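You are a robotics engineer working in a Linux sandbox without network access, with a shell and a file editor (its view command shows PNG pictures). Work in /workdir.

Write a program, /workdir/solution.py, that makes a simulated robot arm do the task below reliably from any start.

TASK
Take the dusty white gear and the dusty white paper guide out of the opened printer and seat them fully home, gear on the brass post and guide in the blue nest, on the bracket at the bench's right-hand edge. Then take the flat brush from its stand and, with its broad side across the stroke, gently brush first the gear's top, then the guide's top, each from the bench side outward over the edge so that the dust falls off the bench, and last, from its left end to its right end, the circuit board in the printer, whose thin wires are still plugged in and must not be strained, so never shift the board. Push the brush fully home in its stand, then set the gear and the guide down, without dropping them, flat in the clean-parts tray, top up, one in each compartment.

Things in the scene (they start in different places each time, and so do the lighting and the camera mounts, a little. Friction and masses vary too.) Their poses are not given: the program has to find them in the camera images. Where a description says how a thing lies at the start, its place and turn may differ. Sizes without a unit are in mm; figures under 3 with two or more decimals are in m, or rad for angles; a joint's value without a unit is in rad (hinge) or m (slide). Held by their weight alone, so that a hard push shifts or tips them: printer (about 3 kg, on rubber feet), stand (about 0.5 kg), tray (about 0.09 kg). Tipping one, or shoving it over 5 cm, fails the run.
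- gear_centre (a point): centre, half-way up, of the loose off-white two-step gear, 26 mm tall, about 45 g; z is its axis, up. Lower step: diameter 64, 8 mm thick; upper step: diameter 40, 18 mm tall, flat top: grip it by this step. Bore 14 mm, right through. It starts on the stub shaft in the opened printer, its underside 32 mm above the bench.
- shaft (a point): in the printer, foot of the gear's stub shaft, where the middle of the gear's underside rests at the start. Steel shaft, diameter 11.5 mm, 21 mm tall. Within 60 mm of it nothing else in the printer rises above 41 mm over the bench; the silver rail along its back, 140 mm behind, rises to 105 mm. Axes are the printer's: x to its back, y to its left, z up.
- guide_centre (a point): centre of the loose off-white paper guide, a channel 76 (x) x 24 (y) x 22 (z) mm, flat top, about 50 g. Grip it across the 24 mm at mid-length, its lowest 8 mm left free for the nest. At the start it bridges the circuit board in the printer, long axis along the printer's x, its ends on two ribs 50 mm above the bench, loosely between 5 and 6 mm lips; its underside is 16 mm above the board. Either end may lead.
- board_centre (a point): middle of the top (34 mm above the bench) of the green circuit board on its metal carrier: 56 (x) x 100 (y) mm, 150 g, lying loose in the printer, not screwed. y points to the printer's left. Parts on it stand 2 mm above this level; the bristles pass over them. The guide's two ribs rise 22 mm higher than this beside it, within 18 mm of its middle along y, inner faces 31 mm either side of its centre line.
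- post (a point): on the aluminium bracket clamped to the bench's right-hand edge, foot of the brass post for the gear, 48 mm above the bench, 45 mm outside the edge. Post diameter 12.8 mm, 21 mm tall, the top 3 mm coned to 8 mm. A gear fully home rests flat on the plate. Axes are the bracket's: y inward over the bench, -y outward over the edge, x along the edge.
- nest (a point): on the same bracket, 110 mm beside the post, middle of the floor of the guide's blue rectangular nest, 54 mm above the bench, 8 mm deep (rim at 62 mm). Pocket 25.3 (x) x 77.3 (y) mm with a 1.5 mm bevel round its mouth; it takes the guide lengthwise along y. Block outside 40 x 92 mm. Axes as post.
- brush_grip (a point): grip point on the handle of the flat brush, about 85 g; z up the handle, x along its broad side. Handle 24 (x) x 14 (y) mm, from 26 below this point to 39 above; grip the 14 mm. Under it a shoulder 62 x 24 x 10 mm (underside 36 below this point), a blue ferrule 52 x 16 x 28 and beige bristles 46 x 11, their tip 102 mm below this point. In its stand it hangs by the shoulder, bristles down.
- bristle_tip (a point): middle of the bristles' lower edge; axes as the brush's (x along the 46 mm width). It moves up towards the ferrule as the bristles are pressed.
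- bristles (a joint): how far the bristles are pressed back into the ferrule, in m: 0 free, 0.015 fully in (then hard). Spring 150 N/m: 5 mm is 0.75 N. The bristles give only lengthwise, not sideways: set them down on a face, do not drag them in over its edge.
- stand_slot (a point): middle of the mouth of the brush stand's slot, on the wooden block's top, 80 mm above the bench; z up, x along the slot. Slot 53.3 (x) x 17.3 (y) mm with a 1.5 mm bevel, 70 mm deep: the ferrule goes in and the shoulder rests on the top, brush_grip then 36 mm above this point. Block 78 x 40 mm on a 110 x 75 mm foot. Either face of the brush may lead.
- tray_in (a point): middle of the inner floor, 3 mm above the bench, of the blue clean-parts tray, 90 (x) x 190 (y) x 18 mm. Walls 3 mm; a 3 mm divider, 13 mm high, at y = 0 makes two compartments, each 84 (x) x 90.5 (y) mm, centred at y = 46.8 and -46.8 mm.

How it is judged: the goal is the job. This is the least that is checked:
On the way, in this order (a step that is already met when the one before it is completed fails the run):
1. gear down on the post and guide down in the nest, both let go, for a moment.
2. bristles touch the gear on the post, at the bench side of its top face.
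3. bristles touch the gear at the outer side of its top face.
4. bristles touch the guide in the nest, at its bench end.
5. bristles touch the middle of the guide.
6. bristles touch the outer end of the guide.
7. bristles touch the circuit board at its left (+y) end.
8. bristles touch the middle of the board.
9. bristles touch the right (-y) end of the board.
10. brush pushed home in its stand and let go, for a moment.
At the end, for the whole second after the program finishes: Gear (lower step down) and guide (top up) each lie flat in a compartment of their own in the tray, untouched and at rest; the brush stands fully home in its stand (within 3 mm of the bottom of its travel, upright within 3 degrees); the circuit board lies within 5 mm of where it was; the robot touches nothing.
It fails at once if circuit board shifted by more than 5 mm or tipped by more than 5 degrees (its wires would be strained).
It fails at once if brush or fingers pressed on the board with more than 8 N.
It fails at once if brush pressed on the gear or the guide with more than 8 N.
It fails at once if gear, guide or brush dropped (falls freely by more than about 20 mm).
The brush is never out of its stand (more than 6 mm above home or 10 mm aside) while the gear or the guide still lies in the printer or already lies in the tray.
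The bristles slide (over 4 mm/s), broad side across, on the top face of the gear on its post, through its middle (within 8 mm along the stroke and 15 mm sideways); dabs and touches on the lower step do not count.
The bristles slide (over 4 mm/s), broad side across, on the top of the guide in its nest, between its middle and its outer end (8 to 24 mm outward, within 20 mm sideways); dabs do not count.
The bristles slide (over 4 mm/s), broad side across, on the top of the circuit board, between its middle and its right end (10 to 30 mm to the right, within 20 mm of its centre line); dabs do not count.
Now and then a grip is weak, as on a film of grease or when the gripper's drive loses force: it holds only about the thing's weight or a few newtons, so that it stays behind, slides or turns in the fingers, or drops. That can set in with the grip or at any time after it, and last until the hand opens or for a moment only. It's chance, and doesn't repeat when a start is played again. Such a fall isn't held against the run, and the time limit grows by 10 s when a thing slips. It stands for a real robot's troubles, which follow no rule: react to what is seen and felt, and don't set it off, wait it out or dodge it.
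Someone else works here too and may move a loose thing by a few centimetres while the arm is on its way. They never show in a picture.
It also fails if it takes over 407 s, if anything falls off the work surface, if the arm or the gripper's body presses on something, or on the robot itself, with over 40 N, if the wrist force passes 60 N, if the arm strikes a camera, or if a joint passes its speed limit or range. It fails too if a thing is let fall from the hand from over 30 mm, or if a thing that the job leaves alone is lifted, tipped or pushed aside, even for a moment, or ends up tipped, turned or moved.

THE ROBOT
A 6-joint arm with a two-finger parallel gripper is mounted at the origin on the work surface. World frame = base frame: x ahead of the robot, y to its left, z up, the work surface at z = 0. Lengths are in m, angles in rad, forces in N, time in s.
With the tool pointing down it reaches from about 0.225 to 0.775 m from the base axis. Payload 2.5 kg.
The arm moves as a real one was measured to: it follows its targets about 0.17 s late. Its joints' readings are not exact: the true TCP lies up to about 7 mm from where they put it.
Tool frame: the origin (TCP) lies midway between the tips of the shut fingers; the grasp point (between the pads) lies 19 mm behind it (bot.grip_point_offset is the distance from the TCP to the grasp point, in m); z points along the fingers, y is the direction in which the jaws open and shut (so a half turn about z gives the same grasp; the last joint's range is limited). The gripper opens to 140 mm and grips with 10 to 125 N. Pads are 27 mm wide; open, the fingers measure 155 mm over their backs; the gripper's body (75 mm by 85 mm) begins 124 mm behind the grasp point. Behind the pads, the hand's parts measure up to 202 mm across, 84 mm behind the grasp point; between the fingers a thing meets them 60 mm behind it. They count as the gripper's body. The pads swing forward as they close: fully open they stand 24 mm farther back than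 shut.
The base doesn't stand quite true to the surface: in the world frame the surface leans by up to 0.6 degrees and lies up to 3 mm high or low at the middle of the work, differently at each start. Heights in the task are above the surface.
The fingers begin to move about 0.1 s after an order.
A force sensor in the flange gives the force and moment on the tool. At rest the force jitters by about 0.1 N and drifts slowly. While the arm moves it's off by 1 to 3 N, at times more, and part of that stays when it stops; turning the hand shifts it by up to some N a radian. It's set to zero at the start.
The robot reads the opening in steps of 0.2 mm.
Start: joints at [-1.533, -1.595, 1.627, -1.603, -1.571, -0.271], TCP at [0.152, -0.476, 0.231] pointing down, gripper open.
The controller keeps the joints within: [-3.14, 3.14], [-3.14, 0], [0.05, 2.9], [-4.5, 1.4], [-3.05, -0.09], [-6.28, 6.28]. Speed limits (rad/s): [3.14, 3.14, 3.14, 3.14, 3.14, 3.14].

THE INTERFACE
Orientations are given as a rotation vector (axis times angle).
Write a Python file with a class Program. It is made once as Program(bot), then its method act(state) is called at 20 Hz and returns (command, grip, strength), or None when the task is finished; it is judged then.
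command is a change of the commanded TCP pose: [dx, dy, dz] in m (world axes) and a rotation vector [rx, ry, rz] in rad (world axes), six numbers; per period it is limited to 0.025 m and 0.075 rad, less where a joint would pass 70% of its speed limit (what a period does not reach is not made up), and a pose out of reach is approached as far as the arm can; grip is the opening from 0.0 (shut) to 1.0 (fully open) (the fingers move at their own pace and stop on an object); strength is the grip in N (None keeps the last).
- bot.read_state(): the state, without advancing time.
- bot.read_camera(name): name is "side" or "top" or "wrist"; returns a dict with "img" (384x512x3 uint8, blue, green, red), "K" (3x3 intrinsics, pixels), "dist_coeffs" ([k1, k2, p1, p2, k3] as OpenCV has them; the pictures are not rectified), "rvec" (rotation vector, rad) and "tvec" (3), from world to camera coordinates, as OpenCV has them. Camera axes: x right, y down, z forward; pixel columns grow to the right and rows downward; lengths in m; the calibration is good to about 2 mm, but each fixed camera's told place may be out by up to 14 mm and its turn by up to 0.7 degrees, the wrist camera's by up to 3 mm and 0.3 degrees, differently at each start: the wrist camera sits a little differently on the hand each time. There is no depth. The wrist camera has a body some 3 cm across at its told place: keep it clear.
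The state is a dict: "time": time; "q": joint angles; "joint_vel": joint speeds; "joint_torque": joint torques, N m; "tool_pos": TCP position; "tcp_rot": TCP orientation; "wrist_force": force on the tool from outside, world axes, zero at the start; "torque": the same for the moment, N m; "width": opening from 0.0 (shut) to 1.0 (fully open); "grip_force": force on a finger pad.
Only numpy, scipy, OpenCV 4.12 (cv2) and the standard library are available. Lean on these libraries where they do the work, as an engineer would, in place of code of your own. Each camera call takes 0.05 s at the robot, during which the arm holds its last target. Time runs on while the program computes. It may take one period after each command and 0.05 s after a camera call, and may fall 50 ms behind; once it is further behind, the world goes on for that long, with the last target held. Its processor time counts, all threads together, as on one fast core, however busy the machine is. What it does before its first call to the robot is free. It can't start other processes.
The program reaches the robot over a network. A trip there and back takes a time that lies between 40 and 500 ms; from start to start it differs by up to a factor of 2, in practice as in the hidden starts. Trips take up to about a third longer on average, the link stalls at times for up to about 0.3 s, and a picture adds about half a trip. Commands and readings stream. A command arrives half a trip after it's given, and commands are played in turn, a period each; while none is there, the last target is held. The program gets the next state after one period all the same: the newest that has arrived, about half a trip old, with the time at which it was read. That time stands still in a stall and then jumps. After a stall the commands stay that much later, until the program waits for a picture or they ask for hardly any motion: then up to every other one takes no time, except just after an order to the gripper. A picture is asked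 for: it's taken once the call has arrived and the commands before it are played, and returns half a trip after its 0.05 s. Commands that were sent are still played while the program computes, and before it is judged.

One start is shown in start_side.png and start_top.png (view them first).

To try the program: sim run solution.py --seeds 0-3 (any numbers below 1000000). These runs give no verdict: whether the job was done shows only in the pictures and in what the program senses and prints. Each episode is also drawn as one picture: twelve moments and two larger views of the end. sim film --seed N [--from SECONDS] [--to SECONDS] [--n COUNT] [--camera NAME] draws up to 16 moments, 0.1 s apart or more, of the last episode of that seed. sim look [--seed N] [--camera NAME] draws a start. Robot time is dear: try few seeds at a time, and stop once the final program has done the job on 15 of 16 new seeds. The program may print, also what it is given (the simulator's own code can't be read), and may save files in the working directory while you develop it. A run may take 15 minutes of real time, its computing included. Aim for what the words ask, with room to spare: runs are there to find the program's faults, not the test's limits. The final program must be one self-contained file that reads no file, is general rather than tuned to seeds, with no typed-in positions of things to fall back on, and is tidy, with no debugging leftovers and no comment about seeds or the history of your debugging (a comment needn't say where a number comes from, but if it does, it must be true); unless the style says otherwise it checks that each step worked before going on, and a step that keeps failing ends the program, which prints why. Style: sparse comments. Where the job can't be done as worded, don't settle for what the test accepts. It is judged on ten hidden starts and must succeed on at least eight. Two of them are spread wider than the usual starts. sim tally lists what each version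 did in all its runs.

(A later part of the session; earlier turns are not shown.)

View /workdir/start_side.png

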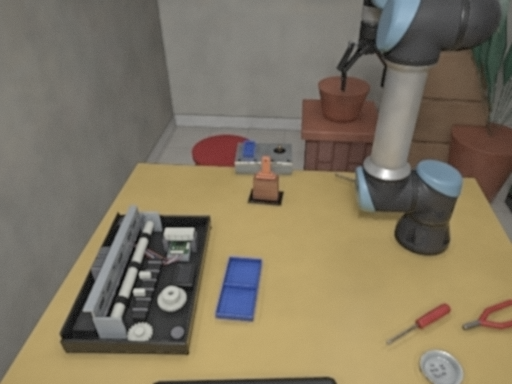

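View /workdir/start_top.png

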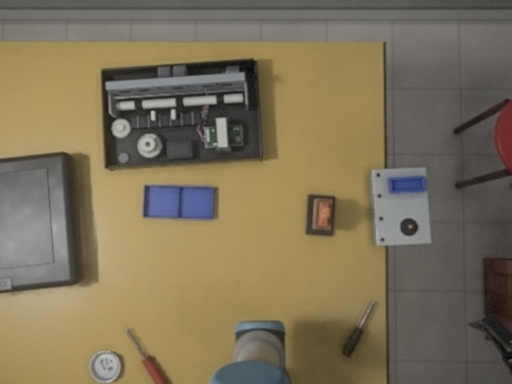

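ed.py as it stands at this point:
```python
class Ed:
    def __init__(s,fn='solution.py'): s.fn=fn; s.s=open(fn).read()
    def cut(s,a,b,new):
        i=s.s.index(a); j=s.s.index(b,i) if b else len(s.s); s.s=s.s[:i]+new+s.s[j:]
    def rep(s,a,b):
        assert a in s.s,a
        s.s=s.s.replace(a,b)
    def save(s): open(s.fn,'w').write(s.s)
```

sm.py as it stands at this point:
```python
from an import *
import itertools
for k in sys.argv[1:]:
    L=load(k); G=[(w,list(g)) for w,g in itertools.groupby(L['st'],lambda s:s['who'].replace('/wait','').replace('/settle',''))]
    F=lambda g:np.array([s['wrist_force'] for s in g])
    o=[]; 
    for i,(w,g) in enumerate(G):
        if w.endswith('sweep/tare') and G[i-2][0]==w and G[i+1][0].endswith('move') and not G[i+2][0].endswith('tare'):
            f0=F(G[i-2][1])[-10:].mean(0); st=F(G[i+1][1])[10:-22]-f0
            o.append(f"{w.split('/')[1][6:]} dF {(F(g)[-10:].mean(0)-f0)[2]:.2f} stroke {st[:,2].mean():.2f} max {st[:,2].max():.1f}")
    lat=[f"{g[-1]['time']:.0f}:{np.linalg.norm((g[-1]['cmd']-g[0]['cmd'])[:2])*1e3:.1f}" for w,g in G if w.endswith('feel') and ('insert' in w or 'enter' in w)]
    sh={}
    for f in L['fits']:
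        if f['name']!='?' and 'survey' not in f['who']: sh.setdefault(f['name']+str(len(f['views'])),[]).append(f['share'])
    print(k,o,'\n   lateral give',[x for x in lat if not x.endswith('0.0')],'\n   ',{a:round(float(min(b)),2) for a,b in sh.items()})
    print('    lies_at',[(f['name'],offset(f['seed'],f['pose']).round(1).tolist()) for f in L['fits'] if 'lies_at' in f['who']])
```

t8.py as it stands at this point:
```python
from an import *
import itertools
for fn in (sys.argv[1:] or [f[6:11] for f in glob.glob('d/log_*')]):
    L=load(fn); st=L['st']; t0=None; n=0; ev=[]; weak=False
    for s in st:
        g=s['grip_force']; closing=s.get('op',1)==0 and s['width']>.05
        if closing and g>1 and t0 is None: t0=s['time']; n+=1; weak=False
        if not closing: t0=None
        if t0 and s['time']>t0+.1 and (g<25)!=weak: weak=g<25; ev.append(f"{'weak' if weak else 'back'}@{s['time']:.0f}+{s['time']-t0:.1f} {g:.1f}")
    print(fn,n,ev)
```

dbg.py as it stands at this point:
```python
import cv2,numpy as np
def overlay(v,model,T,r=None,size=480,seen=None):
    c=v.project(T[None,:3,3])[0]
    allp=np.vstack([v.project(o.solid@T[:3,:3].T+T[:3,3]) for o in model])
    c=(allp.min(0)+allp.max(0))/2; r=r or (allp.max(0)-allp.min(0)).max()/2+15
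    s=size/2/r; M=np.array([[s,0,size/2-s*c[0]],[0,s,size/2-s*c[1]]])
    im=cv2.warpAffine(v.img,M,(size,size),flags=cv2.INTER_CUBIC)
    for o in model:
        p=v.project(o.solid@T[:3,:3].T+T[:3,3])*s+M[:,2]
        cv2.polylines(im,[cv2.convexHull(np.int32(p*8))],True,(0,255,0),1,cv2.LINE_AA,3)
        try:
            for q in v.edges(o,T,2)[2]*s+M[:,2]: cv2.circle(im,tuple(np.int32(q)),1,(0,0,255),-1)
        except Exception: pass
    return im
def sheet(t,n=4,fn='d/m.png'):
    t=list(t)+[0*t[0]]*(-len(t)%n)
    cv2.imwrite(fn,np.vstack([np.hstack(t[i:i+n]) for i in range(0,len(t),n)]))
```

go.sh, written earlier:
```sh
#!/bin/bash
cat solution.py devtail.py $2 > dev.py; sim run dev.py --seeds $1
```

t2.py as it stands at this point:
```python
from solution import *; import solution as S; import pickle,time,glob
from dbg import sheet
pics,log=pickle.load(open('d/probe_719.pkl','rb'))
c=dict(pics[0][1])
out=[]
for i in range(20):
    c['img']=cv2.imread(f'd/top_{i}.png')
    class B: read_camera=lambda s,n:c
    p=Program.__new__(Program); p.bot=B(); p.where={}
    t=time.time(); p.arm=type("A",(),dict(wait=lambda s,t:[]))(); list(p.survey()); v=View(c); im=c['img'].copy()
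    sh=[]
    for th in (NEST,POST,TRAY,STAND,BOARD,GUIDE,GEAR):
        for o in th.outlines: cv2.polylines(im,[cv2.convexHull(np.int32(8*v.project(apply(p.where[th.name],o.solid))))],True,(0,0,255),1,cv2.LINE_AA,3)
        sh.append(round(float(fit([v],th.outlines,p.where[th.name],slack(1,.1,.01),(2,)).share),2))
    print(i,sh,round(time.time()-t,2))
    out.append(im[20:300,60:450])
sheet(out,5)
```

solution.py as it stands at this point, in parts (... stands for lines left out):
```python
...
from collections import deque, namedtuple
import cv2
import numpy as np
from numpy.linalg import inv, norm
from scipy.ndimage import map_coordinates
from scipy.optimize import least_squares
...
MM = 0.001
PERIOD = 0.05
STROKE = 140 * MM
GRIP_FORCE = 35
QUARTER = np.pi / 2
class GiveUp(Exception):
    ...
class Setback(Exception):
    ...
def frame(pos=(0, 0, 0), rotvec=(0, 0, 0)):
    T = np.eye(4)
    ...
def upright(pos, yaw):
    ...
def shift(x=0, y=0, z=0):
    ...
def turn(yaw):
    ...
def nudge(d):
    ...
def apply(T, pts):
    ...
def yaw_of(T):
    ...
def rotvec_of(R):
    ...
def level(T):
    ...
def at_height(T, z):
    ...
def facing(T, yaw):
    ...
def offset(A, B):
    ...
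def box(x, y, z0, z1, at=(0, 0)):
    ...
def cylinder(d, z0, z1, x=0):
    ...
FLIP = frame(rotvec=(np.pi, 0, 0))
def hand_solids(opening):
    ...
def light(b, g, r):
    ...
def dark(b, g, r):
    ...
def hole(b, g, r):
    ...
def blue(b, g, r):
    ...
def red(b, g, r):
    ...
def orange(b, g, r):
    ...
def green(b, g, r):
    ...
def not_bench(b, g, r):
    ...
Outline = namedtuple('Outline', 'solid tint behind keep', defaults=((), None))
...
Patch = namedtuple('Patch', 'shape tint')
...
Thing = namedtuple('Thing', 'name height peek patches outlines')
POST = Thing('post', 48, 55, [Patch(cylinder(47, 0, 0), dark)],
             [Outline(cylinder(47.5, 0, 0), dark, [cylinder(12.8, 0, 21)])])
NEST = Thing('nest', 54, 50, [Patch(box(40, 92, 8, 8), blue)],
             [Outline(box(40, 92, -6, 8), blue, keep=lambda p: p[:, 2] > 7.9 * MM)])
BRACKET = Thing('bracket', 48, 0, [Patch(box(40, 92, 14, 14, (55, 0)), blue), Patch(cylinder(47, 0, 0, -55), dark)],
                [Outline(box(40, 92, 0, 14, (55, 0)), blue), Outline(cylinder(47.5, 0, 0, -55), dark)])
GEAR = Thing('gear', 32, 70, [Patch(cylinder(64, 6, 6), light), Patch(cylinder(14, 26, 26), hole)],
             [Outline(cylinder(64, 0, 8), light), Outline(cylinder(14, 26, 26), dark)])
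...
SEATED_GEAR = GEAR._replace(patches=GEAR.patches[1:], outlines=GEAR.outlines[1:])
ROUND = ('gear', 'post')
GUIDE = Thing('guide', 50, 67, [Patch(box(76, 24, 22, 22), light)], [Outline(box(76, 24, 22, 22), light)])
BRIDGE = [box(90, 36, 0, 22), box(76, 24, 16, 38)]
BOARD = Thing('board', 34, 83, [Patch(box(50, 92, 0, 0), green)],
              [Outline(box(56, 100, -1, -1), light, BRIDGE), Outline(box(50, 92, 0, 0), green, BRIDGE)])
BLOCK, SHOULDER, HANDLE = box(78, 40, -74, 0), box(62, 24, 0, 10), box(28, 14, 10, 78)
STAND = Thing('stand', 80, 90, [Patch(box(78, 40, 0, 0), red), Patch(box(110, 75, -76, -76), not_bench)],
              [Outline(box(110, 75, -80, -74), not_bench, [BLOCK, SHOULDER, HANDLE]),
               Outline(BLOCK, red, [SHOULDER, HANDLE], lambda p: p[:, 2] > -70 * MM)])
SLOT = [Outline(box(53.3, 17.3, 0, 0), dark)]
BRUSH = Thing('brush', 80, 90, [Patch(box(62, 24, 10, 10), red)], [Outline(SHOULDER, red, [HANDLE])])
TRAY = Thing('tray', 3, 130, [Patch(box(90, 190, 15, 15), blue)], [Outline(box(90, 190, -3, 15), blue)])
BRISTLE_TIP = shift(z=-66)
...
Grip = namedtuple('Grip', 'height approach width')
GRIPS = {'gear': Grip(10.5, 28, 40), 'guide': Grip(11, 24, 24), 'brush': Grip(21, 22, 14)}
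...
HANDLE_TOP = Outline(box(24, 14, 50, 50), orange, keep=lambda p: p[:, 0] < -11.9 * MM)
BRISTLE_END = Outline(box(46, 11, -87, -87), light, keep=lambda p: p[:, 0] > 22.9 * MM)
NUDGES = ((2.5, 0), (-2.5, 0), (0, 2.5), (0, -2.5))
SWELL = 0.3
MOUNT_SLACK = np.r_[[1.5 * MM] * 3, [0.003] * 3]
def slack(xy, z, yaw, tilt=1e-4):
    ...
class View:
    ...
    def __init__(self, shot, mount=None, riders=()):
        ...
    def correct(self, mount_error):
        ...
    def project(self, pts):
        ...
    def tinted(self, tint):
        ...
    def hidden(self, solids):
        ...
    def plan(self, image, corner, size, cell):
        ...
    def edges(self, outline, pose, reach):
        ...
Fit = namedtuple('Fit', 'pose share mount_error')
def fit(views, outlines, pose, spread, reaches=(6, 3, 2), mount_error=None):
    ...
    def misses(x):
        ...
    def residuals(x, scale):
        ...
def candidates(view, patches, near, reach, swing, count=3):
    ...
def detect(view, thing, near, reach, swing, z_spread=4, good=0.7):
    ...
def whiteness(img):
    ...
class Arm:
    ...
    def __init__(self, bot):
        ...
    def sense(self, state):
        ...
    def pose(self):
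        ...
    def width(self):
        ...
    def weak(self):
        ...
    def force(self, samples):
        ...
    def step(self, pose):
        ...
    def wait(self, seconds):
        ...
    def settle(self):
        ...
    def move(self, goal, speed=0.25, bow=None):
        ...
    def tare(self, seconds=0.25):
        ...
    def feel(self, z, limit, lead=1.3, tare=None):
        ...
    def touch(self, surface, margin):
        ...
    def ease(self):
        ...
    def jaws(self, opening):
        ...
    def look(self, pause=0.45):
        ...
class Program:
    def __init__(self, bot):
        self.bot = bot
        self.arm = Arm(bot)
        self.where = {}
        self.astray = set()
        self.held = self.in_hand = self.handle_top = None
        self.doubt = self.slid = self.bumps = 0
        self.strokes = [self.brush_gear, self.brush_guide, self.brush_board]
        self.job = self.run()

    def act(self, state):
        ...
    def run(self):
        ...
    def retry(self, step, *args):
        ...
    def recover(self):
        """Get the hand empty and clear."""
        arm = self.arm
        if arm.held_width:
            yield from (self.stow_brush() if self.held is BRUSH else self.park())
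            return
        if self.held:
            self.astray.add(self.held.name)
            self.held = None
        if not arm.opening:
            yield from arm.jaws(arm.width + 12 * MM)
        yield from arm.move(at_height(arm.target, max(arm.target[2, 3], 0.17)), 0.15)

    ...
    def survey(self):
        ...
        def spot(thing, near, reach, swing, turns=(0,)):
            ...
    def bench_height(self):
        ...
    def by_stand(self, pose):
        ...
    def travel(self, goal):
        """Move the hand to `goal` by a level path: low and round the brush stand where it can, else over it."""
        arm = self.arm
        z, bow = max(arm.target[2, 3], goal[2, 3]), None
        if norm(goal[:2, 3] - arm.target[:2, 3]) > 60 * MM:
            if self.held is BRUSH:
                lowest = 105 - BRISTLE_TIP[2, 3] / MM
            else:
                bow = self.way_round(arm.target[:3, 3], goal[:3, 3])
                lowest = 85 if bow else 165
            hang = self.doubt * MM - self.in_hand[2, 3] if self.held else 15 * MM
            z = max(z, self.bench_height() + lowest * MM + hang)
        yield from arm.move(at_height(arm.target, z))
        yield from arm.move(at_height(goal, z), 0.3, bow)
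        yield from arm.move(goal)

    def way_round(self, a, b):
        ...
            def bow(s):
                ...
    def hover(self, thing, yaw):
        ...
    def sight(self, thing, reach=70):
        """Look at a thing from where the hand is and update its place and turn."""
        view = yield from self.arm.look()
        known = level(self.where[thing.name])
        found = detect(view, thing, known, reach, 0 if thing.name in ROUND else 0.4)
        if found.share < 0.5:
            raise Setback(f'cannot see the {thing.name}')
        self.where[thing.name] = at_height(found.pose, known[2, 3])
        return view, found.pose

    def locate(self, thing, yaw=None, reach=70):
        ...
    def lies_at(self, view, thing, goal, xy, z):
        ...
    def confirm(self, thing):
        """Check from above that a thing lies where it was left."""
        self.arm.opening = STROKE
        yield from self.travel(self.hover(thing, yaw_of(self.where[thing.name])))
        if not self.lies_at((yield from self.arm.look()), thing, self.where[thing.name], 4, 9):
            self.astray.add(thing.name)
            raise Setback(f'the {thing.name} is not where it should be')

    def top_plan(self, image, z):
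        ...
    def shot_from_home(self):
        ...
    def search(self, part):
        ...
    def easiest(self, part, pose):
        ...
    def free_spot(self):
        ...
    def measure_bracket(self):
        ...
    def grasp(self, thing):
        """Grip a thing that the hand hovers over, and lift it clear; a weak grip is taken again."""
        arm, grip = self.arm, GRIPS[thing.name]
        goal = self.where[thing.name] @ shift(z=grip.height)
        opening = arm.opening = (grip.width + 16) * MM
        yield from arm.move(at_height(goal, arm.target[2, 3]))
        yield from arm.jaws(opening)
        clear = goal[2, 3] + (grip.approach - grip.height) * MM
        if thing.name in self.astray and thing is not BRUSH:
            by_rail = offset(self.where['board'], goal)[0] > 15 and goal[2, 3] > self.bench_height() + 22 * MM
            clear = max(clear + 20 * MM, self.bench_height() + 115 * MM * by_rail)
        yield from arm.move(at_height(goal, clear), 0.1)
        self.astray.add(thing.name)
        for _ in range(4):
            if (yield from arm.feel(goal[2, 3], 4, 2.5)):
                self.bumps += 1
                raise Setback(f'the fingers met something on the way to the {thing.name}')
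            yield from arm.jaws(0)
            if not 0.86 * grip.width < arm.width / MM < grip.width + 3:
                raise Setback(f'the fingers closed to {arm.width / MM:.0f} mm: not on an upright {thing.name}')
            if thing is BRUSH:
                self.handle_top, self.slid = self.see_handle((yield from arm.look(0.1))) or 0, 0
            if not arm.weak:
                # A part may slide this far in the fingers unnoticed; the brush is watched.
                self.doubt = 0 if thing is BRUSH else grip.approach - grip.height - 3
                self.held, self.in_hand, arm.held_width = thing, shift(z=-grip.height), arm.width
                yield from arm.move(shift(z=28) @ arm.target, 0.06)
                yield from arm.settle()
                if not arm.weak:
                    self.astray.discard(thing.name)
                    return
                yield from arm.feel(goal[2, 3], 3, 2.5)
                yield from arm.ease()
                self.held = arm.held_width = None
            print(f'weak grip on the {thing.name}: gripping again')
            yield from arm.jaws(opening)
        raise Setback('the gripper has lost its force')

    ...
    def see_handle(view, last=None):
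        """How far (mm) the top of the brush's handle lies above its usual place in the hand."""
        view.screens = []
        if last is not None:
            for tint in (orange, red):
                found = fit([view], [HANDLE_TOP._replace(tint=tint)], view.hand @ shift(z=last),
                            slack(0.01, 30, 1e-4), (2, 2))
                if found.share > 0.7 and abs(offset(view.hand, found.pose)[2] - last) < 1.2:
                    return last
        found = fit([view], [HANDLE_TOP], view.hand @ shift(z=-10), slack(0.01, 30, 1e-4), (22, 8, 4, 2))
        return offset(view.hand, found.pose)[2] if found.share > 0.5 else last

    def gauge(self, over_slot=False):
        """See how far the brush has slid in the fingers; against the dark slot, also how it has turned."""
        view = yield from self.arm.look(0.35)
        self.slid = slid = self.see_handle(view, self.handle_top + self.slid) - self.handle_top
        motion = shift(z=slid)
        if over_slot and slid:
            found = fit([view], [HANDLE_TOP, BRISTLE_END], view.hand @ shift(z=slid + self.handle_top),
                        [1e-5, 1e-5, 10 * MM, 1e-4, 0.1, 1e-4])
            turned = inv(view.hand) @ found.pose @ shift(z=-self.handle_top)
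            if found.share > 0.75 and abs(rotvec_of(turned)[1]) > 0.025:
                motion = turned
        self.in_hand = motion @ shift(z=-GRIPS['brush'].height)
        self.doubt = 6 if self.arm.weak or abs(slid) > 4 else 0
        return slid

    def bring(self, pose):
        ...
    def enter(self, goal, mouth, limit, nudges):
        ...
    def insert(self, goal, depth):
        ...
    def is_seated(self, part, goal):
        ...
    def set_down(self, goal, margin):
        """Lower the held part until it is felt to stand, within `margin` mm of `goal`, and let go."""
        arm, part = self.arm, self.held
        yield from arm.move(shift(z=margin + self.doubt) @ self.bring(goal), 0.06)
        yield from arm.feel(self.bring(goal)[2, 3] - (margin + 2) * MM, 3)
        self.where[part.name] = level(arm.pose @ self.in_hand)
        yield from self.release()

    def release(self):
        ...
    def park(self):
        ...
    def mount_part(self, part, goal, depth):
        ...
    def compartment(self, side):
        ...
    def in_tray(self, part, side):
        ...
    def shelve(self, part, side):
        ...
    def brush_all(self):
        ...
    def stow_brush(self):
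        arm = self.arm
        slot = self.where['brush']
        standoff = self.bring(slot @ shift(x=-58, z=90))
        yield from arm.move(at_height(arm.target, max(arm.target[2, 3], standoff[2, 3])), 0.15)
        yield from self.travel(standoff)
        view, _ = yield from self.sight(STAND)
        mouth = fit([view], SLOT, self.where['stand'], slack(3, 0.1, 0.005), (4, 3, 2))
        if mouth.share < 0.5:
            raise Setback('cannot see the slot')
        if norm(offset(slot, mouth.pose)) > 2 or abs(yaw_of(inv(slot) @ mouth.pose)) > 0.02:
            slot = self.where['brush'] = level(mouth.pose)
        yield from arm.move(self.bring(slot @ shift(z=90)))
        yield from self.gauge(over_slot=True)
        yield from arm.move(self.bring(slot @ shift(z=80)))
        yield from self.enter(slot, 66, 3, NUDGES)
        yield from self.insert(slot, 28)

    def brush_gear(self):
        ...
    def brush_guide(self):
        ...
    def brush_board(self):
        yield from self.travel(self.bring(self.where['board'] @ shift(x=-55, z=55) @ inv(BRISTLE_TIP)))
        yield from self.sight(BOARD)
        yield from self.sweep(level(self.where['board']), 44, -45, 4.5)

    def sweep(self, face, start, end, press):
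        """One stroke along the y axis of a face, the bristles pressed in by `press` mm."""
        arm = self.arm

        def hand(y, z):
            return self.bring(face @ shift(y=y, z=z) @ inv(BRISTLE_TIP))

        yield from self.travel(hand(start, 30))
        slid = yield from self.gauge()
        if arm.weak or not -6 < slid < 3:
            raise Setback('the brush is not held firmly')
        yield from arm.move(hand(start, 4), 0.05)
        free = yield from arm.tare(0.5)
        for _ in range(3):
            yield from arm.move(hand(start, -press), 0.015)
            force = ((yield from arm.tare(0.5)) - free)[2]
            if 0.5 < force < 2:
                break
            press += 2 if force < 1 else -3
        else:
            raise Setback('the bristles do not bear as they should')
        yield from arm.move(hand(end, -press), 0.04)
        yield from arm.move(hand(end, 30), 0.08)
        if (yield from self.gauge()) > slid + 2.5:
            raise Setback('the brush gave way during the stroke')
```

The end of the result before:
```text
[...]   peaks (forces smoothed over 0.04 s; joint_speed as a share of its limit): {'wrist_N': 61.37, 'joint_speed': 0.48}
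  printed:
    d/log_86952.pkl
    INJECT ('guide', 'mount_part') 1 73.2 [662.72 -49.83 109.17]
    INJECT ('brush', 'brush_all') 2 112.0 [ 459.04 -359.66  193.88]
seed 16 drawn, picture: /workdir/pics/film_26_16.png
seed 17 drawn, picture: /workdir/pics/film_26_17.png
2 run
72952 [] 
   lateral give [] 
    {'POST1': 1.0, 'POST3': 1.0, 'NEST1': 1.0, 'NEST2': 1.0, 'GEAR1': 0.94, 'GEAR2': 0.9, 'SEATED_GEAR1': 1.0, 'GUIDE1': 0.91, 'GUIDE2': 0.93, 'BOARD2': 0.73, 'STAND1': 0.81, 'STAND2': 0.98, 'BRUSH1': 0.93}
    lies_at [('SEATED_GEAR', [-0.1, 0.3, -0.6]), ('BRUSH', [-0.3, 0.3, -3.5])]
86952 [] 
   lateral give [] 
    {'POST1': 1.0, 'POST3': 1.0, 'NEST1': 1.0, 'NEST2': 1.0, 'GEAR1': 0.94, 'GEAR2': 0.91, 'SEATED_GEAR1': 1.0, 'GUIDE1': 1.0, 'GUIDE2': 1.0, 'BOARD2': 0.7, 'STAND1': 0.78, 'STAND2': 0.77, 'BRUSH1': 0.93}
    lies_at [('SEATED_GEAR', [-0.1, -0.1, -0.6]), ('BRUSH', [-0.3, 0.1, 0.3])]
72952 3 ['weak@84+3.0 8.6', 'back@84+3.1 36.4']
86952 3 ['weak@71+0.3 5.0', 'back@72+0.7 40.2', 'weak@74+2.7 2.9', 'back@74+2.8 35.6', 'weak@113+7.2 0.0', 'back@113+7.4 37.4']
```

```bash
cd /workdir; python3 an.py phases 72952 78 130; python3 an.py fits 72952 78 130 "'all'" | cut -c1-170; python3 an.py trace 86952 111.5 114 2; sim film --seed 17 --from 111.8 --to 113.1 --n 8 --camera wrist
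```

View /workdir/pics/film_26_17.png

```text
80.1 0.8 mount_part/grasp/jaws                         [527.31  93.8   68.2 ] [2.22 2.18 2.95] fz -0.2 4.2 w21.9 g35.6
80.8 0.7 mount_part/grasp/move                         [527.06  93.8   73.52] [ 2.64  2.11 -0.82] fz -1.0 3.1 w21.9 g35.3
81.5 0.7 mount_part/grasp                              [527.14  93.8   95.77] [ 2.36  1.76 -0.68] fz -0.9 -0.2 w21.9 g35.3
82.2 4.0 mount_part/travel/move                        [ 536.58 -337.36  164.53] [-1.17 -0.23  0.51] fz -1.7 0.9 w21.5 g36.4
86.2 0.3 mount_part/insert/enter/move                  [ 536.47 -337.26  120.94] [-1.22  0.28 -0.64] fz -0.9 -0.4 w21.5 g36.4
86.5 0.9 mount_part/insert/enter/tare                  [ 536.39 -337.2    94.36] [-1.33  0.13 -0.36] fz -0.9 -0.1 w21.5 g36.4
87.4 5.5 mount_part/insert/enter/feel                  [ 536.64 -337.38   78.47] [-1.92  1.19  6.36] fz -0.9 7.6 w21.5 g37.1
92.8 0.2 mount_part/insert/release/ease/move           [ 536.84 -337.54   78.37] [-3.33  2.48 14.08] fz 9.9 15.3 w21.5 g37.7
93.1 0.2 mount_part/insert/release/ease                [ 536.83 -337.52   78.42] [-3.8   3.04 15.2 ] fz 11.8 17.9 w21.5 g37.4
93.3 0.6 mount_part/insert/release/jaws                [ 536.41 -337.21   78.49] [-1.31  0.06  0.26] fz -0.0 7.0 w39.8 g0.0
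93.9 0.7 mount_part/insert/release/move                [ 536.3  -337.13   85.84] [-1.35  0.1  -0.4 ] fz -0.7 0.5 w40.0 g0.0
94.5 1.9 mount_part/insert/locate/travel/move          [ 552.4  -337.64  129.4 ] [ 1.72  1.06 -0.07] fz -0.5 0.5 w140.0 g0.0
96.3 0.5 mount_part/insert/locate/sight/look           [ 555.7  -337.73  129.39] [ 2.54  1.92 -0.33] fz -0.7 0.6 w140.0 g0.0
97.4 1.9 mount_part/insert/locate/move                 [ 556.2  -337.73  129.37] [ 0.16 -0.19 -0.06] fz -0.7 0.3 w140.0 g0.0
99.3 0.5 mount_part/insert/locate/look                 [ 556.2  -337.75  129.4 ] [-1.12  0.38 -0.44] fz -0.7 0.4 w140.0 g0.0
100.2 2.5 brush_all/locate/travel/move                  [ 451.94 -129.79  188.72] [-1.38  0.63 -0.02] fz -1.1 1.0 w140.0 g0.0
102.7 0.5 brush_all/locate/sight/look                   [ 447.72 -121.9   173.34] [-1.37  0.11 -0.31] fz -0.5 0.7 w140.0 g0.0
103.8 1.9 brush_all/locate/move                         [ 447.74 -121.88  170.  ] [1.98 0.6  0.27] fz -0.4 0.5 w140.0 g0.0
105.6 0.5 brush_all/locate/look                         [ 447.74 -121.88  170.01] [ 2.12  1.54 -0.04] fz -0.1 0.4 w140.0 g0.0
106.6 0.3 brush_all/move                                [ 447.75 -121.89  170.02] [2.28 1.82 0.26] fz 0.0 0.4 w140.0 g0.0
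107.0 0.6 brush_all/jaws                                [ 457.76 -130.99  169.98] [ 2.36  2.03 -0.09] fz -0.9 0.3 w32.3 g0.0
107.6 0.9 brush_all/move                                [ 458.3  -131.42  138.31] [2.99 2.19 0.1 ] fz -0.3 1.1 w32.0 g0.0
108.6 0.3 brush_all/touch/move                          [ 458.22 -131.37  116.84] [2.3  1.7  0.12] fz -0.4 0.4 w32.0 g0.0
108.9 0.9 brush_all/touch/feel/tare                     [ 458.19 -131.35   97.41] [2.29 1.92 0.3 ] fz -0.2 0.4 w32.0 g0.0
109.8 5.2 brush_all/touch/feel                          [ 458.23 -131.39   87.14] [1.81 2.29 2.74] fz -0.1 4.0 w32.0 g1.8
115.0 0.5 brush_all/touch/move                          [ 458.48 -131.59   86.95] [-1.45  3.57 13.72] fz 5.5 15.1 w32.0 g5.6
115.4 0.2 brush_all/grasp/move                          [ 458.1  -131.31   92.27] [ 2.3   1.7  -0.62] fz -0.7 10.9 w32.0 g0.0
115.6 0.3 brush_all/grasp/jaws                          [ 458.27 -131.41  108.33] [2.2  1.88 0.26] fz -0.3 0.4 w29.9 g0.0
116.0 0.2 brush_all/grasp/move                          [ 458.22 -131.37  109.18] [2.16 1.78 0.09] fz -0.0 0.2 w29.9 g0.0
116.2 0.7 brush_all/grasp/feel/tare                     [ 458.2  -131.36  109.83] [ 2.19  2.12 -0.08] fz -0.5 0.6 w29.9 g0.0
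116.9 0.6 brush_all/grasp/feel                          [ 458.2  -131.35  109.05] [ 2.48  1.81 -0.18] fz -0.5 0.2 w29.9 g0.0
117.5 0.8 brush_all/grasp/jaws                          [ 458.27 -131.36  108.91] [2.46 2.06 0.75] fz -0.3 0.9 w13.3 g35.0
118.3 0.1 brush_all/grasp/look                          [ 458.26 -131.36  108.9 ] [2.39 2.02 0.85] fz 0.7 1.0 w13.3 g35.0
118.9 0.8 brush_all/grasp/move                          [ 458.1  -131.29  113.41] [ 2.13  2.   -1.24] fz -1.3 0.8 w13.3 g34.8
119.7 0.6 brush_all/grasp                               [ 458.17 -131.34  136.6 ] [ 2.36  1.79 -1.19] fz -1.3 -0.7 w13.3 g34.8
120.3 0.8 brush_all/move                                [ 458.15 -131.32  154.93] [ 2.48  1.77 -1.6 ] fz -2.1 -0.8 w13.3 g34.8
121.1 1.8 brush_all/brush_gear/sweep/travel/move        [ 431.2  -292.67  200.42] [ 2.77  2.   -1.1 ] fz -1.8 -0.2 w13.3 g34.8
122.9 0.3 brush_all/brush_gear/sweep/gauge/look         [ 426.87 -316.62  200.15] [ 2.33  1.07 -1.09] fz -1.5 -0.6 w13.3 g34.8
123.7 0.3 brush_all/brush_gear/sweep/move               [ 426.52 -319.06  199.57] [2.6  1.87 0.95] fz 0.7 1.3 w11.8 g36.8
97 mount_part/insert/locate/sight/detect GUIDE [12] [ 537.08 -337.14   63.2 ] r[0. 0.] yaw -91.92 d[-0.04 -1.35  0.82] sh 0.91 
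100 mount_part/insert/locate GUIDE [12, 13] [ 536.53 -337.09   61.66] r[0. 0.] yaw -91.76 d[-0.03 -0.55 -1.54] sh 0.93 
103 brush_all/locate/sight/detect STAND [14] [ 458.61 -131.69   85.55] r[0. 0.] yaw -3.69 d[0.01 3.96 5.55] sh 0.81 
106 brush_all/locate STAND [14, 15] [ 458.21 -131.36   87.38] r[-0.49 -0.44] yaw -3.71 d[-0.42  0.3   1.83] sh 0.98 
106 brush_all/lies_at BRUSH [15] [ 457.89 -131.07   83.88] r[0. 0.] yaw -2.74 d[-0.34  0.27 -3.5 ] sh 0.93 
115 brush_all STAND [14, 15] [ 458.23 -131.37   87.83] r[-0.52 -0.45] yaw -3.70 d[ 0.01 -0.   -0.  ] sh 0.98 
118 brush_all/grasp/see_handle ? [16] [ 458.26 -131.35  108.28] r[-0.   -0.01] yaw -3.70 d[-0.    0.    9.39] sh 0.86 
123 brush_all/brush_gear/sweep/gauge/see_handle ? [17] [ 426.5  -319.02  198.87] r[-0.  0.] yaw -1.51 d[ 0.  0. -0.] sh 0.00 
123 brush_all/brush_gear/sweep/gauge/see_handle ? [17] [ 426.5  -319.02  198.87] r[-0.  0.] yaw -1.51 d[ 0.  0. -0.] sh 0.00 
123 brush_all/brush_gear/sweep/gauge/see_handle ? [17] [ 426.49 -319.02  189.48] r[-0.  0.] yaw -1.51 d[ 0. -0.  0.] sh 0.00 
111.53 brush_all/brush_gear/sweep/travel/move [ 459.04 -359.66  194.52] [ 2.41 30.49  0.58] [-0.46 -1.61 -0.55] w13.3 g34.1
111.62 brush_all/brush_gear/sweep/travel/move [ 459.04 -359.66  194.17] [ 1.53 19.67  0.91] [-1.15 -1.36 -1.39] w13.3 g34.1
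111.73 h_all/brush_gear/sweep/gauge/look/wait [ 459.04 -359.66  194.17] [0.63 8.58 0.86] [-1.26 -1.25 -1.32] w13.3 g34.1
111.83 h_all/brush_gear/sweep/gauge/look/wait [ 459.04 -359.66  194.17] [0.19 3.17 0.85] [-1.55 -1.61 -0.99] w13.3 g34.1
111.91 h_all/brush_gear/sweep/gauge/look/wait [ 459.04 -359.66  194.17] [0.04 1.36 0.62] [-1.65 -1.19 -0.59] w13.3 g34.1
112.39 brush_all/brush_gear/sweep/move        [ 459.04 -359.66  193.88] [-0.05  0.04  0.21] [-1.18 -1.02 -0.68] w13.3 g34.1
112.48 brush_all/brush_gear/sweep/move        [ 459.04 -359.66  191.77] [-0.05  0.05  2.31] [-1.4  -0.71 -1.03] w13.3 g34.1
112.61 brush_all/brush_gear/sweep/move        [ 459.04 -359.66  188.14] [-0.05  0.05  5.94] [-1.38 -1.01 -0.66] w13.3 g34.1
112.70 brush_all/brush_gear/sweep/move        [ 459.04 -359.66  183.6 ] [-0.03  0.05 10.39] [-1.5  -0.45  0.36] w14.2 g0.0
112.81 brush_all/brush_gear/sweep/move        [ 459.04 -359.66  178.75] [ 0.   -0.02 14.24] [-1.24 -0.61  0.86] w11.8 g37.4
112.91 brush_all/brush_gear/sweep/move        [ 459.04 -359.66  174.2 ] [ 0.04 -0.07 16.49] [-1.8  -0.78  1.46] w11.8 g37.5
picture: /workdir/pics/part_2_17.png
```

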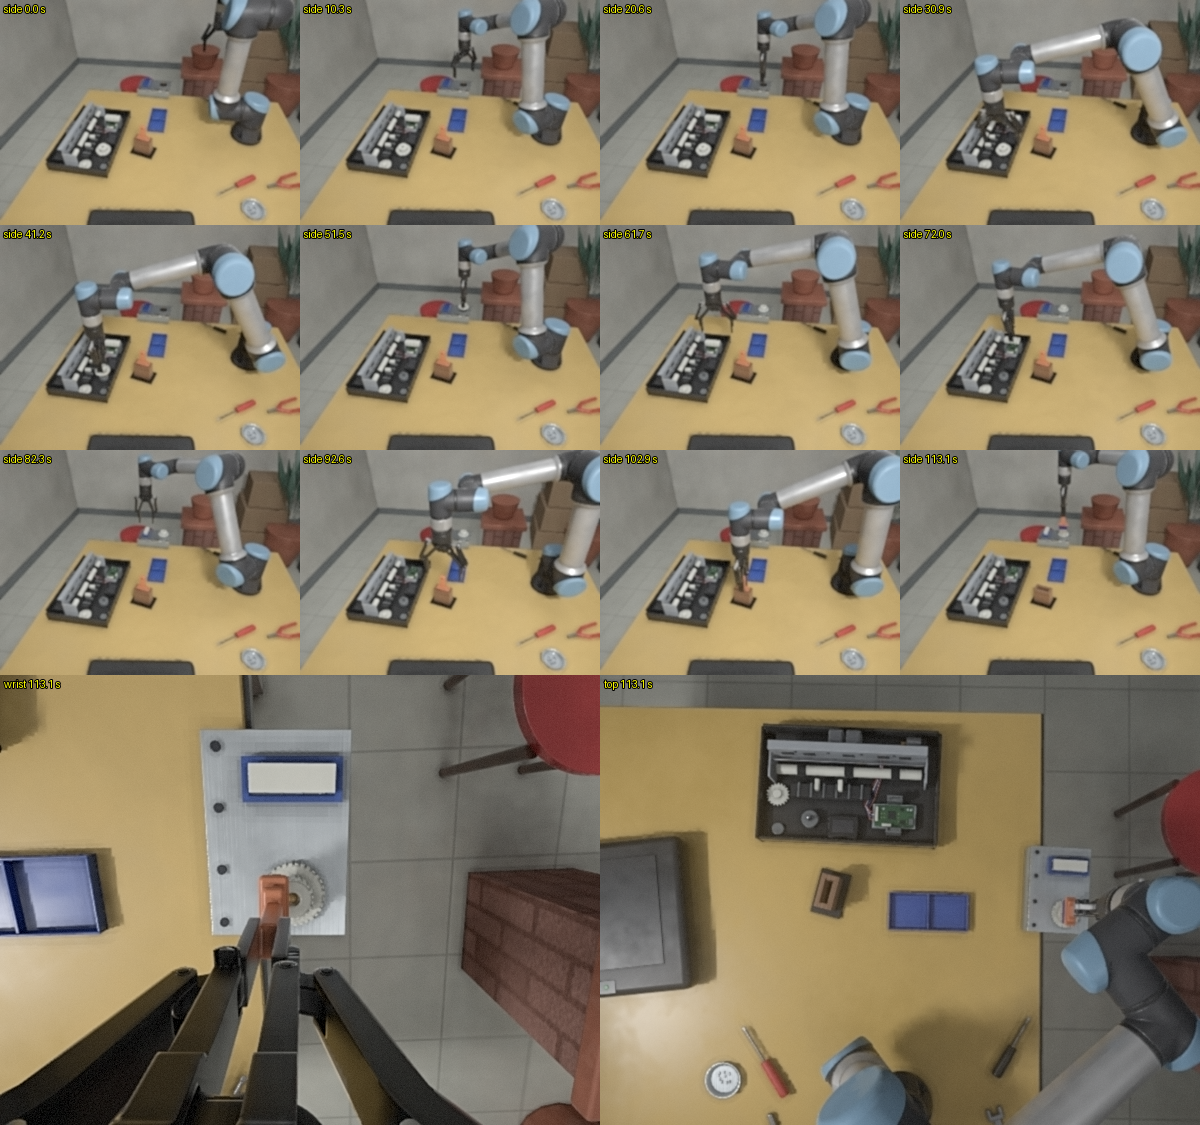

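```bash
cd /workdir; python3 - <<'E'
from ed import *
e=Ed()
e.cut("        found = fit([view], [HANDLE_TOP], view.hand @ shift(z=-10)","        motion = shift(z=slid)",'''        for z in (-8, -36):
            found = fit([view], [HANDLE_TOP], view.hand @ shift(z=z), slack(0.01, 30, 1e-4), (18, 8, 4, 2))
            if found.share > 0.5:
                return offset(view.hand, found.pose)[2]
        return None

    def gauge(self, over_slot=False):
        """See how far the brush has slid in the fingers; against the dark slot, also how it has turned."""
        view = yield from self.arm.look(0.35)
        top = self.see_handle(view, self.handle_top + self.slid)
        if top is None:
            self.doubt = 20
            return self.slid
        self.slid = slid = top - self.handle_top
''')
e.rep("if over_slot and slid:","if over_slot and abs(slid) > 1:")
e.rep('''"""How far (mm) the top of the brush's handle lies above its usual place in the hand."""''','''"""How far (mm) the top of the brush's handle lies above its usual place in the hand; None if not seen."""''')
e.rep('''            yield from (self.stow_brush() if self.held is BRUSH else self.park())
            return
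''','''            if self.held is BRUSH:
                yield from arm.move(at_height(arm.target, max(arm.target[2, 3], self.bench_height() + 0.22)), 0.1)
                yield from self.gauge()
                yield from self.stow_brush()
            else:
                yield from self.park()
            return
''')
e.cut("        standoff = self.bring(slot @ shift(x=-58","        view, _ = yield","        yield from self.travel(self.bring(slot @ shift(x=-58, z=90 + self.doubt)))\n")
e.rep('''        yield from arm.move(self.bring(slot @ shift(z=90)))
''','''        yield from arm.move(self.bring(slot @ shift(z=90 + self.doubt)))
''')
e.rep('''        yield from arm.move(self.bring(slot @ shift(z=80)))
''','''        yield from arm.move(self.bring(slot @ shift(z=80 + self.doubt)))
''')
e.rep('''        yield from arm.move(hand(start, 4), 0.05)
        free =''','''        if (yield from arm.feel(hand(start, 4)[2, 3], 1.5, 4)):
            raise Setback('the bristles touched too early')
        free =''')
e.save()
E
(cat slip.py; echo "PLAN={('brush','brush_all'):(.3,1.5,1),('gear','shelve'):(.3,2.5,1)}") > x.py; ./go.sh 16-17 x.py | tee o.txt; K=$(grep -o 'log_[0-9]*' o.txt | cut -c5-); python3 sm.py $K; python3 t8.py $K
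```

```text
seed 16: ran (327.82 s, 3.98 s of it while the program computed)
  peaks (forces smoothed over 0.04 s; joint_speed as a share of its limit): {'wrist_N': 19.06, 'joint_speed': 0.61}; upsets: ['tray was moved 20 mm at 31.8 s']
  printed:
    d/log_72952.pkl
    INJECT ('brush', 'brush_all') 1 120.7 [ 433.03 -280.42  200.48]
    122 s, brush_all: the brush is not held firmly
    weak grip on the brush: gripping again
    DEV board shift [ 0.08 -0.04] handle -0.7 slid 0.0
    INJECT ('gear', 'shelve') 1 275.9 [ 326.37 -162.22  118.48]
    Done.
seed 17: ran (293.72 s, 4.5 s of it while the program computed)
  peaks (forces smoothed over 0.04 s; joint_speed as a share of its limit): {'wrist_N': 20.18, 'joint_speed': 0.52}
  printed:
    d/log_86952.pkl
    INJECT ('brush', 'brush_all') 1 108.4 [488.3   38.35 195.19]
    111 s, brush_all: the brush is not held firmly
    DEV board shift [-0.01 -0.  ] handle -1.1 slid 0.0
    INJECT ('gear', 'shelve') 1 239.4 [ 458.49 -364.55  115.57]
    252 s, shelve: the gear does not lie flat in its compartment
    Done.
seed 16 drawn, picture: /workdir/pics/film_28_16.png
seed 17 drawn, picture: /workdir/pics/film_28_17.png
2 run
72952 ['gear dF 1.30 stroke 1.09 max 1.7', 'guide dF 1.11 stroke 0.98 max 1.5', 'board dF 0.92 stroke 0.57 max 1.3'] 
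   lateral give [] 
    {'POST1': 1.0, 'POST3': 1.0, 'NEST1': 1.0, 'NEST2': 1.0, 'GEAR1': 0.94, 'GEAR2': 0.9, 'SEATED_GEAR1': 1.0, 'GUIDE1': 0.97, 'GUIDE2': 0.97, 'BOARD2': 0.7, 'STAND1': 0.77, 'STAND2': 0.95, 'BRUSH1': 0.85, 'SLOT1': 0.98, 'BOARD1': 0.94, 'TRAY1': 0.9, 'TRAY2': 0.94}
    lies_at [('SEATED_GEAR', [-0.1, 0.3, -0.5]), ('GUIDE', [-0.1, 0.1, -1.1]), ('BRUSH', [-0.2, 0.4, -3.1]), ('BRUSH', [-0.2, 0.0, -1.0]), ('BRUSH', [-0.4, 0.2, -0.3]), ('BRUSH', [-0.2, -0.0, -0.1]), ('SEATED_GEAR', [-0.1, 1.1, -0.6]), ('SEATED_GEAR', [-0.1, 0.2, -0.7]), ('GUIDE', [-0.8, 0.1, -0.7]), ('GUIDE', [-0.6, 0.1, -0.2])]
86952 ['gear dF 1.05 stroke 0.88 max 1.5', 'guide dF 0.88 stroke 0.61 max 1.0', 'board dF 0.91 stroke 0.32 max 0.8'] 
   lateral give [] 
    {'POST1': 1.0, 'POST3': 1.0, 'NEST1': 1.0, 'NEST2': 1.0, 'GEAR1': 0.93, 'GEAR2': 0.91, 'SEATED_GEAR1': 1.0, 'GUIDE1': 1.0, 'GUIDE2': 1.0, 'BOARD2': 0.67, 'STAND1': 0.77, 'STAND2': 0.77, 'BRUSH1': 0.91, 'SLOT1': 1.0, 'BOARD1': 0.93, 'TRAY1': 0.89, 'TRAY2': 1.0}
    lies_at [('SEATED_GEAR', [-0.1, -0.0, -0.5]), ('GUIDE', [0.1, 0.0, -1.0]), ('BRUSH', [-0.3, 0.2, 0.1]), ('BRUSH', [-0.3, 0.1, 2.3]), ('BRUSH', [-0.4, 0.1, 2.2]), ('BRUSH', [-0.3, -0.1, 2.0]), ('SEATED_GEAR', [-0.1, 0.7, -0.5]), ('SEATED_GEAR', [0.6, -0.7, -7.8]), ('SEATED_GEAR', [0.1, -0.6, -9.3]), ('GUIDE', [-0.2, -0.0, -1.0]), ('GUIDE', [0.4, -0.1, 3.3])]
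72952 7 ['weak@121+4.6 0.0', 'back@121+4.7 35.9', 'weak@168+0.2 23.9']
86952 6 []
```

```bash
cd /workdir; python3 - <<'E'
from ed import *
e=Ed()
e.rep('''        self.where[part.name] = level(arm.pose @ self.in_hand)
''','''        felt = level(arm.pose @ self.in_hand)
        self.where[part.name] = at_height(felt, np.clip(felt[2, 3], goal[2, 3] - 2 * MM, goal[2, 3] + 2 * MM))
''')
e.rep('''        if not self.lies_at((yield from self.arm.look()), thing, self.where[thing.name], 4, 9):''','''        view = yield from self.arm.look()
        if not self.lies_at(view, thing, self.where[thing.name], 4, 9 if thing is BRUSH else 6):''')
e.rep("44, -45, 4.5)","44, -45, 5)")
e.rep('''        self.where = {}
        self.astray = set()
        self.held = self.in_hand = self.handle_top = None
        self.doubt = self.slid = self.bumps = 0
''','''        self.where = {}
        self.first_shot = self.first_seen = self.middle = None
        self.astray = set()  # Things that may not lie as `where` has them.
        self.held = self.in_hand = None
        self.doubt = 0  # How far (mm) the held thing may hang below `in_hand`.
        self.handle_top = self.slid = 0
        self.bumps = 0
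''')
e.rep("                # A part may slide this far in the fingers unnoticed; the brush is watched.\n","")
e.save()
E
for s in $(seq 100 179); do p=$(sim look --seed $s --camera top | cut -d' ' -f2); mv $p d/top_$s.png; done
cat > t2.py <<'E'
from solution import *; import pickle,time
from multiprocessing import Pool
from dbg import sheet
c0=dict(pickle.load(open('d/probe_719.pkl','rb'))[0][0][1])
def one(i):
    c=dict(c0,img=cv2.imread(f'd/top_{i}.png'))
    class B: read_camera=lambda s,n:c
    p=Program.__new__(Program); p.bot=B(); p.where={}; p.arm=type("A",(),dict(wait=lambda s,t:[]))()
    try: list(p.survey())
    except Setback as e: print(i,e); return None
    v=View(c); T=(NEST,POST,TRAY,STAND,BOARD,GUIDE,GEAR); w=p.where
    return [fit([v],t.outlines,w[t.name],slack(1,.1,.01),(2,)).share for t in T],np.r_[offset(w['board'],w['gear'])[:2],offset(w['board'],w['guide'])[:2],w['stand'][:2,3]*1e3,np.degrees(yaw_of(w['stand'])),w['tray'][:2,3]*1e3,w['post'][:2,3]*1e3,norm(w['gear'][:2,3])*1e3,norm(offset(w['tray'],w['stand'])[:2]),min(norm(offset(w[k],w['stand'])[:2]) for k in('post','nest')),min(norm(offset(w[k],w['stand'])[:2]) for k in('gear','guide'))]
np.set_printoptions(precision=2,suppress=True,linewidth=200)
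R=[r for r in Pool(4).map(one,range(100,180)) if r]
for k in (0,1): a=np.array([r[k] for r in R]); print(len(a),a.min(0),a.max(0),sep='\n')
E
python3 t2.py; ./go.sh 20-25 | tee o.txt; K=$(grep -o 'log_[0-9]*' o.txt | cut -c5-); python3 sm.py $K; python3 t8.py $K
```

```text
80
[1.   1.   0.86 0.68 0.69 1.   0.99]
[1.   1.   1.   1.   0.95 1.   1.  ]
80
[ -30.08  195.84   -3.17   -1.68  328.76 -243.45  -24.43  331.29 -204.02  334.81 -408.47  545.31  178.9   155.4   141.24]
[ -12.25  205.91    2.51    2.98  552.26  313.96   22.38  572.06  326.39  562.1  -255.09  721.61  522.84  711.28  390.77]
seed 20: ran (276.37 s, 3.41 s of it while the program computed)
  peaks (forces smoothed over 0.04 s; joint_speed as a share of its limit): {'wrist_N': 17.61, 'joint_speed': 0.53}; upsets: ['tray was moved 26 mm at 33.6 s']
  printed:
    d/log_66900.pkl
    DEV board shift [-0.02 -0.03] handle -0.2 slid 0.0
    Done.
seed 21: ran (249.08 s, 3.32 s of it while the program computed)
  peaks (forces smoothed over 0.04 s; joint_speed as a share of its limit): {'wrist_N': 16.45, 'joint_speed': 0.61}
  printed:
    d/log_36821.pkl
    weak grip on the brush: gripping again
    DEV board shift [ 0.1  -0.31] handle -2.2 slid 0.0
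    weak grip on the gear: gripping again
    Done.
seed 22: ran (241.29 s, 3.56 s of it while the program computed)
  peaks (forces smoothed over 0.04 s; joint_speed as a share of its limit): {'wrist_N': 24.9, 'joint_speed': 0.54}
  printed:
    d/log_61300.pkl
    DEV board shift [ 0.03 -0.05] handle -1.0 slid 0.0
    Done.
seed 23: ran (261.63 s, 3.73 s of it while the program computed)
  peaks (forces smoothed over 0.04 s; joint_speed as a share of its limit): {'wrist_N': 17.57, 'joint_speed': 0.59}; upsets: ['tray was moved 27 mm at 30.4 s']
  printed:
    d/log_50702.pkl
    DEV board shift [-0.04  0.01] handle -0.5 slid 0.0
    Done.
seed 24: ran (251.73 s, 3.8 s of it while the program computed)
  peaks (forces smoothed over 0.04 s; joint_speed as a share of its limit): {'wrist_N': 21.38, 'joint_speed': 0.56}; upsets: ['tray was moved 35 mm at 28.0 s']
  printed:
    d/log_54829.pkl
    DEV board shift [ 0.06 -0.01] handle -0.6 slid 0.0
    Done.
seed 25: ran (285.35 s, 3.23 s of it while the program computed)
  peaks (forces smoothed over 0.04 s; joint_speed as a share of its limit): {'wrist_N': 20.8, 'joint_speed': 0.53}
  printed:
    d/log_35764.pkl
    DEV board shift [-0.01 -0.01] handle -0.8 slid 0.0
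    193 s, brush_all: the brush does not go in
    Done.
seed 20 drawn, picture: /workdir/pics/film_34_20.png
seed 21 drawn, picture: /workdir/pics/film_34_21.png
seed 22 drawn, picture: /workdir/pics/film_34_22.png
seed 23 drawn, picture: /workdir/pics/film_34_23.png
seed 24 drawn, picture: /workdir/pics/film_34_24.png
seed 25 drawn, picture: /workdir/pics/film_34_25.png
6 run
66900 ['gear dF 1.15 stroke 0.90 max 1.3', 'guide dF 1.32 stroke 1.09 max 1.6', 'board dF 0.94 stroke 0.73 max 1.4'] 
   lateral give [] 
    {'POST1': 1.0, 'POST3': 1.0, 'NEST1': 1.0, 'NEST2': 1.0, 'GEAR1': 0.91, 'GEAR2': 0.91, 'SEATED_GEAR1': 1.0, 'GUIDE1': 1.0, 'GUIDE2': 1.0, 'BOARD2': 0.8, 'STAND1': 0.88, 'STAND2': 0.95, 'BRUSH1': 0.9, 'BOARD1': 0.87, 'SLOT1': 1.0, 'TRAY1': 0.91, 'TRAY2': 1.0}
    lies_at [('SEATED_GEAR', [-0.1, 0.3, -0.4]), ('GUIDE', [-0.3, -0.2, -1.9]), ('BRUSH', [-0.6, -0.0, 2.8]), ('BRUSH', [-0.3, 0.1, 1.9]), ('SEATED_GEAR', [-0.1, 1.2, -0.5]), ('SEATED_GEAR', [-0.0, -0.2, -1.2]), ('GUIDE', [-0.6, -0.2, -0.4]), ('GUIDE', [-0.1, -0.0, 1.2])]
36821 ['gear dF 1.11 stroke 0.79 max 1.3', 'guide dF 1.26 stroke 1.04 max 1.6', 'board dF 1.15 stroke 0.78 max 1.4'] 
   lateral give [] 
    {'POST1': 1.0, 'POST3': 1.0, 'NEST1': 1.0, 'NEST2': 1.0, 'GEAR1': 0.91, 'GEAR2': 0.92, 'SEATED_GEAR1': 1.0, 'GUIDE1': 1.0, 'GUIDE2': 0.95, 'BOARD2': 0.75, 'STAND1': 0.9, 'STAND2': 0.92, 'BRUSH1': 0.87, 'BOARD1': 0.85, 'SLOT1': 1.0, 'TRAY1': 0.91, 'TRAY2': 0.99}
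    lies_at [('SEATED_GEAR', [0.0, 0.1, -1.1]), ('BRUSH', [-0.4, 0.4, 0.9]), ('BRUSH', [-0.1, 0.1, 0.5]), ('SEATED_GEAR', [-0.0, 1.0, -0.9]), ('SEATED_GEAR', [-0.1, -0.1, -0.8]), ('GUIDE', [-1.2, 0.0, -2.5]), ('GUIDE', [0.0, 0.0, 1.2])]
61300 ['gear dF 1.11 stroke 1.05 max 1.5', 'guide dF 0.96 stroke 1.03 max 1.8', 'board dF 0.88 stroke 0.74 max 1.3'] 
   lateral give [] 
    {'POST1': 1.0, 'POST3': 1.0, 'NEST1': 1.0, 'NEST2': 1.0, 'GEAR1': 0.99, 'GEAR2': 0.93, 'SEATED_GEAR1': 1.0, 'SEATED_GEAR2': 1.0, 'GUIDE1': 1.0, 'GUIDE2': 1.0, 'BOARD2': 0.74, 'STAND1': 0.76, 'STAND2': 0.75, 'BRUSH1': 0.93, 'BOARD1': 0.9, 'SLOT1': 1.0, 'TRAY1': 0.91, 'TRAY2': 1.0}
    lies_at [('GUIDE', [-0.2, 0.1, -1.8]), ('BRUSH', [-0.4, 0.2, 1.5]), ('BRUSH', [-0.4, 0.2, 1.5]), ('SEATED_GEAR', [-0.1, 1.1, -0.4]), ('SEATED_GEAR', [-0.1, -0.3, -0.4]), ('GUIDE', [-1.2, 0.1, -2.7]), ('GUIDE', [-0.9, 0.0, -0.7])]
50702 ['gear dF 1.31 stroke 0.99 max 1.4', 'guide dF 1.19 stroke 0.91 max 1.4', 'board dF 0.77 stroke 0.73 max 1.4'] 
   lateral give [] 
    {'POST1': 1.0, 'POST3': 1.0, 'NEST1': 1.0, 'NEST2': 1.0, 'GEAR1': 0.95, 'GEAR2': 0.93, 'SEATED_GEAR1': 1.0, 'GUIDE1': 0.98, 'GUIDE2': 0.95, 'BOARD2': 0.76, 'STAND1': 0.8, 'STAND2': 0.89, 'BRUSH1': 0.91, 'BOARD1': 0.87, 'SLOT1': 1.0, 'TRAY1': 0.91, 'TRAY2': 0.92}
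    lies_at [('SEATED_GEAR', [-0.0, 0.1, -0.7]), ('GUIDE', [-0.4, -0.2, -2.2]), ('BRUSH', [-0.5, 0.2, 3.2]), ('BRUSH', [-0.1, -0.0, 0.9]), ('SEATED_GEAR', [-0.1, 1.0, -0.6]), ('SEATED_GEAR', [-0.1, -0.5, -0.9]), ('GUIDE', [-1.0, -0.2, -2.5]), ('GUIDE', [0.3, -0.1, 2.6])]
54829 ['gear dF 0.97 stroke 0.81 max 1.2', 'guide dF 1.14 stroke 0.78 max 1.2', 'board dF 1.08 stroke 0.93 max 1.4'] 
   lateral give [] 
    {'POST1': 1.0, 'POST3': 1.0, 'NEST1': 1.0, 'NEST2': 1.0, 'GEAR1': 0.96, 'GEAR2': 0.93, 'SEATED_GEAR1': 1.0, 'GUIDE1': 1.0, 'GUIDE2': 1.0, 'BOARD2': 0.74, 'STAND1': 0.93, 'STAND2': 0.84, 'BRUSH1': 0.79, 'BOARD1': 0.95, 'SLOT1': 1.0, 'TRAY1': 0.89, 'TRAY2': 1.0}
    lies_at [('SEATED_GEAR', [-0.1, 0.1, -0.3]), ('GUIDE', [0.1, 0.0, -1.1]), ('BRUSH', [-0.3, 0.3, 0.3]), ('BRUSH', [-0.3, 0.8, -0.5]), ('SEATED_GEAR', [-0.1, 0.9, -0.4]), ('SEATED_GEAR', [-0.1, -0.3, -0.4]), ('GUIDE', [-0.7, 0.0, -0.9]), ('GUIDE', [0.0, 0.0, 2.4])]
35764 ['gear dF 0.74 stroke 0.65 max 1.0', 'guide dF 1.46 stroke 1.05 max 1.4', 'board dF 1.05 stroke 0.81 max 1.2'] 
   lateral give [] 
    {'POST1': 1.0, 'POST3': 1.0, 'NEST1': 1.0, 'NEST2': 1.0, 'GEAR1': 0.92, 'GEAR2': 0.9, 'SEATED_GEAR1': 1.0, 'GUIDE1': 0.99, 'GUIDE2': 0.98, 'BOARD2': 0.77, 'STAND1': 0.88, 'STAND2': 0.84, 'BRUSH1': 0.91, 'BOARD1': 0.93, 'SLOT1': 0.96, 'TRAY1': 0.91, 'TRAY2': 1.0}
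    lies_at [('SEATED_GEAR', [-0.1, 0.2, -1.0]), ('GUIDE', [-0.4, 0.2, -1.4]), ('BRUSH', [-0.3, 0.1, 0.2]), ('BRUSH', [-0.2, 0.5, -0.0]), ('SEATED_GEAR', [-0.1, 1.1, -0.9]), ('SEATED_GEAR', [-0.2, 0.1, -0.1]), ('GUIDE', [-1.4, 0.2, -3.2]), ('GUIDE', [-0.9, 0.0, -0.3])]
66900 5 []
36821 7 ['weak@73+0.3 6.4', 'back@74+0.8 40.6', 'weak@107+0.2 23.9', 'weak@197+0.2 14.4']
61300 5 ['weak@42+3.1 6.4', 'back@42+3.3 37.7', 'weak@108+0.8 23.1', 'back@176+69.6 25.0', 'weak@176+69.7 24.2']
50702 5 []
54829 5 []
35764 5 []
```

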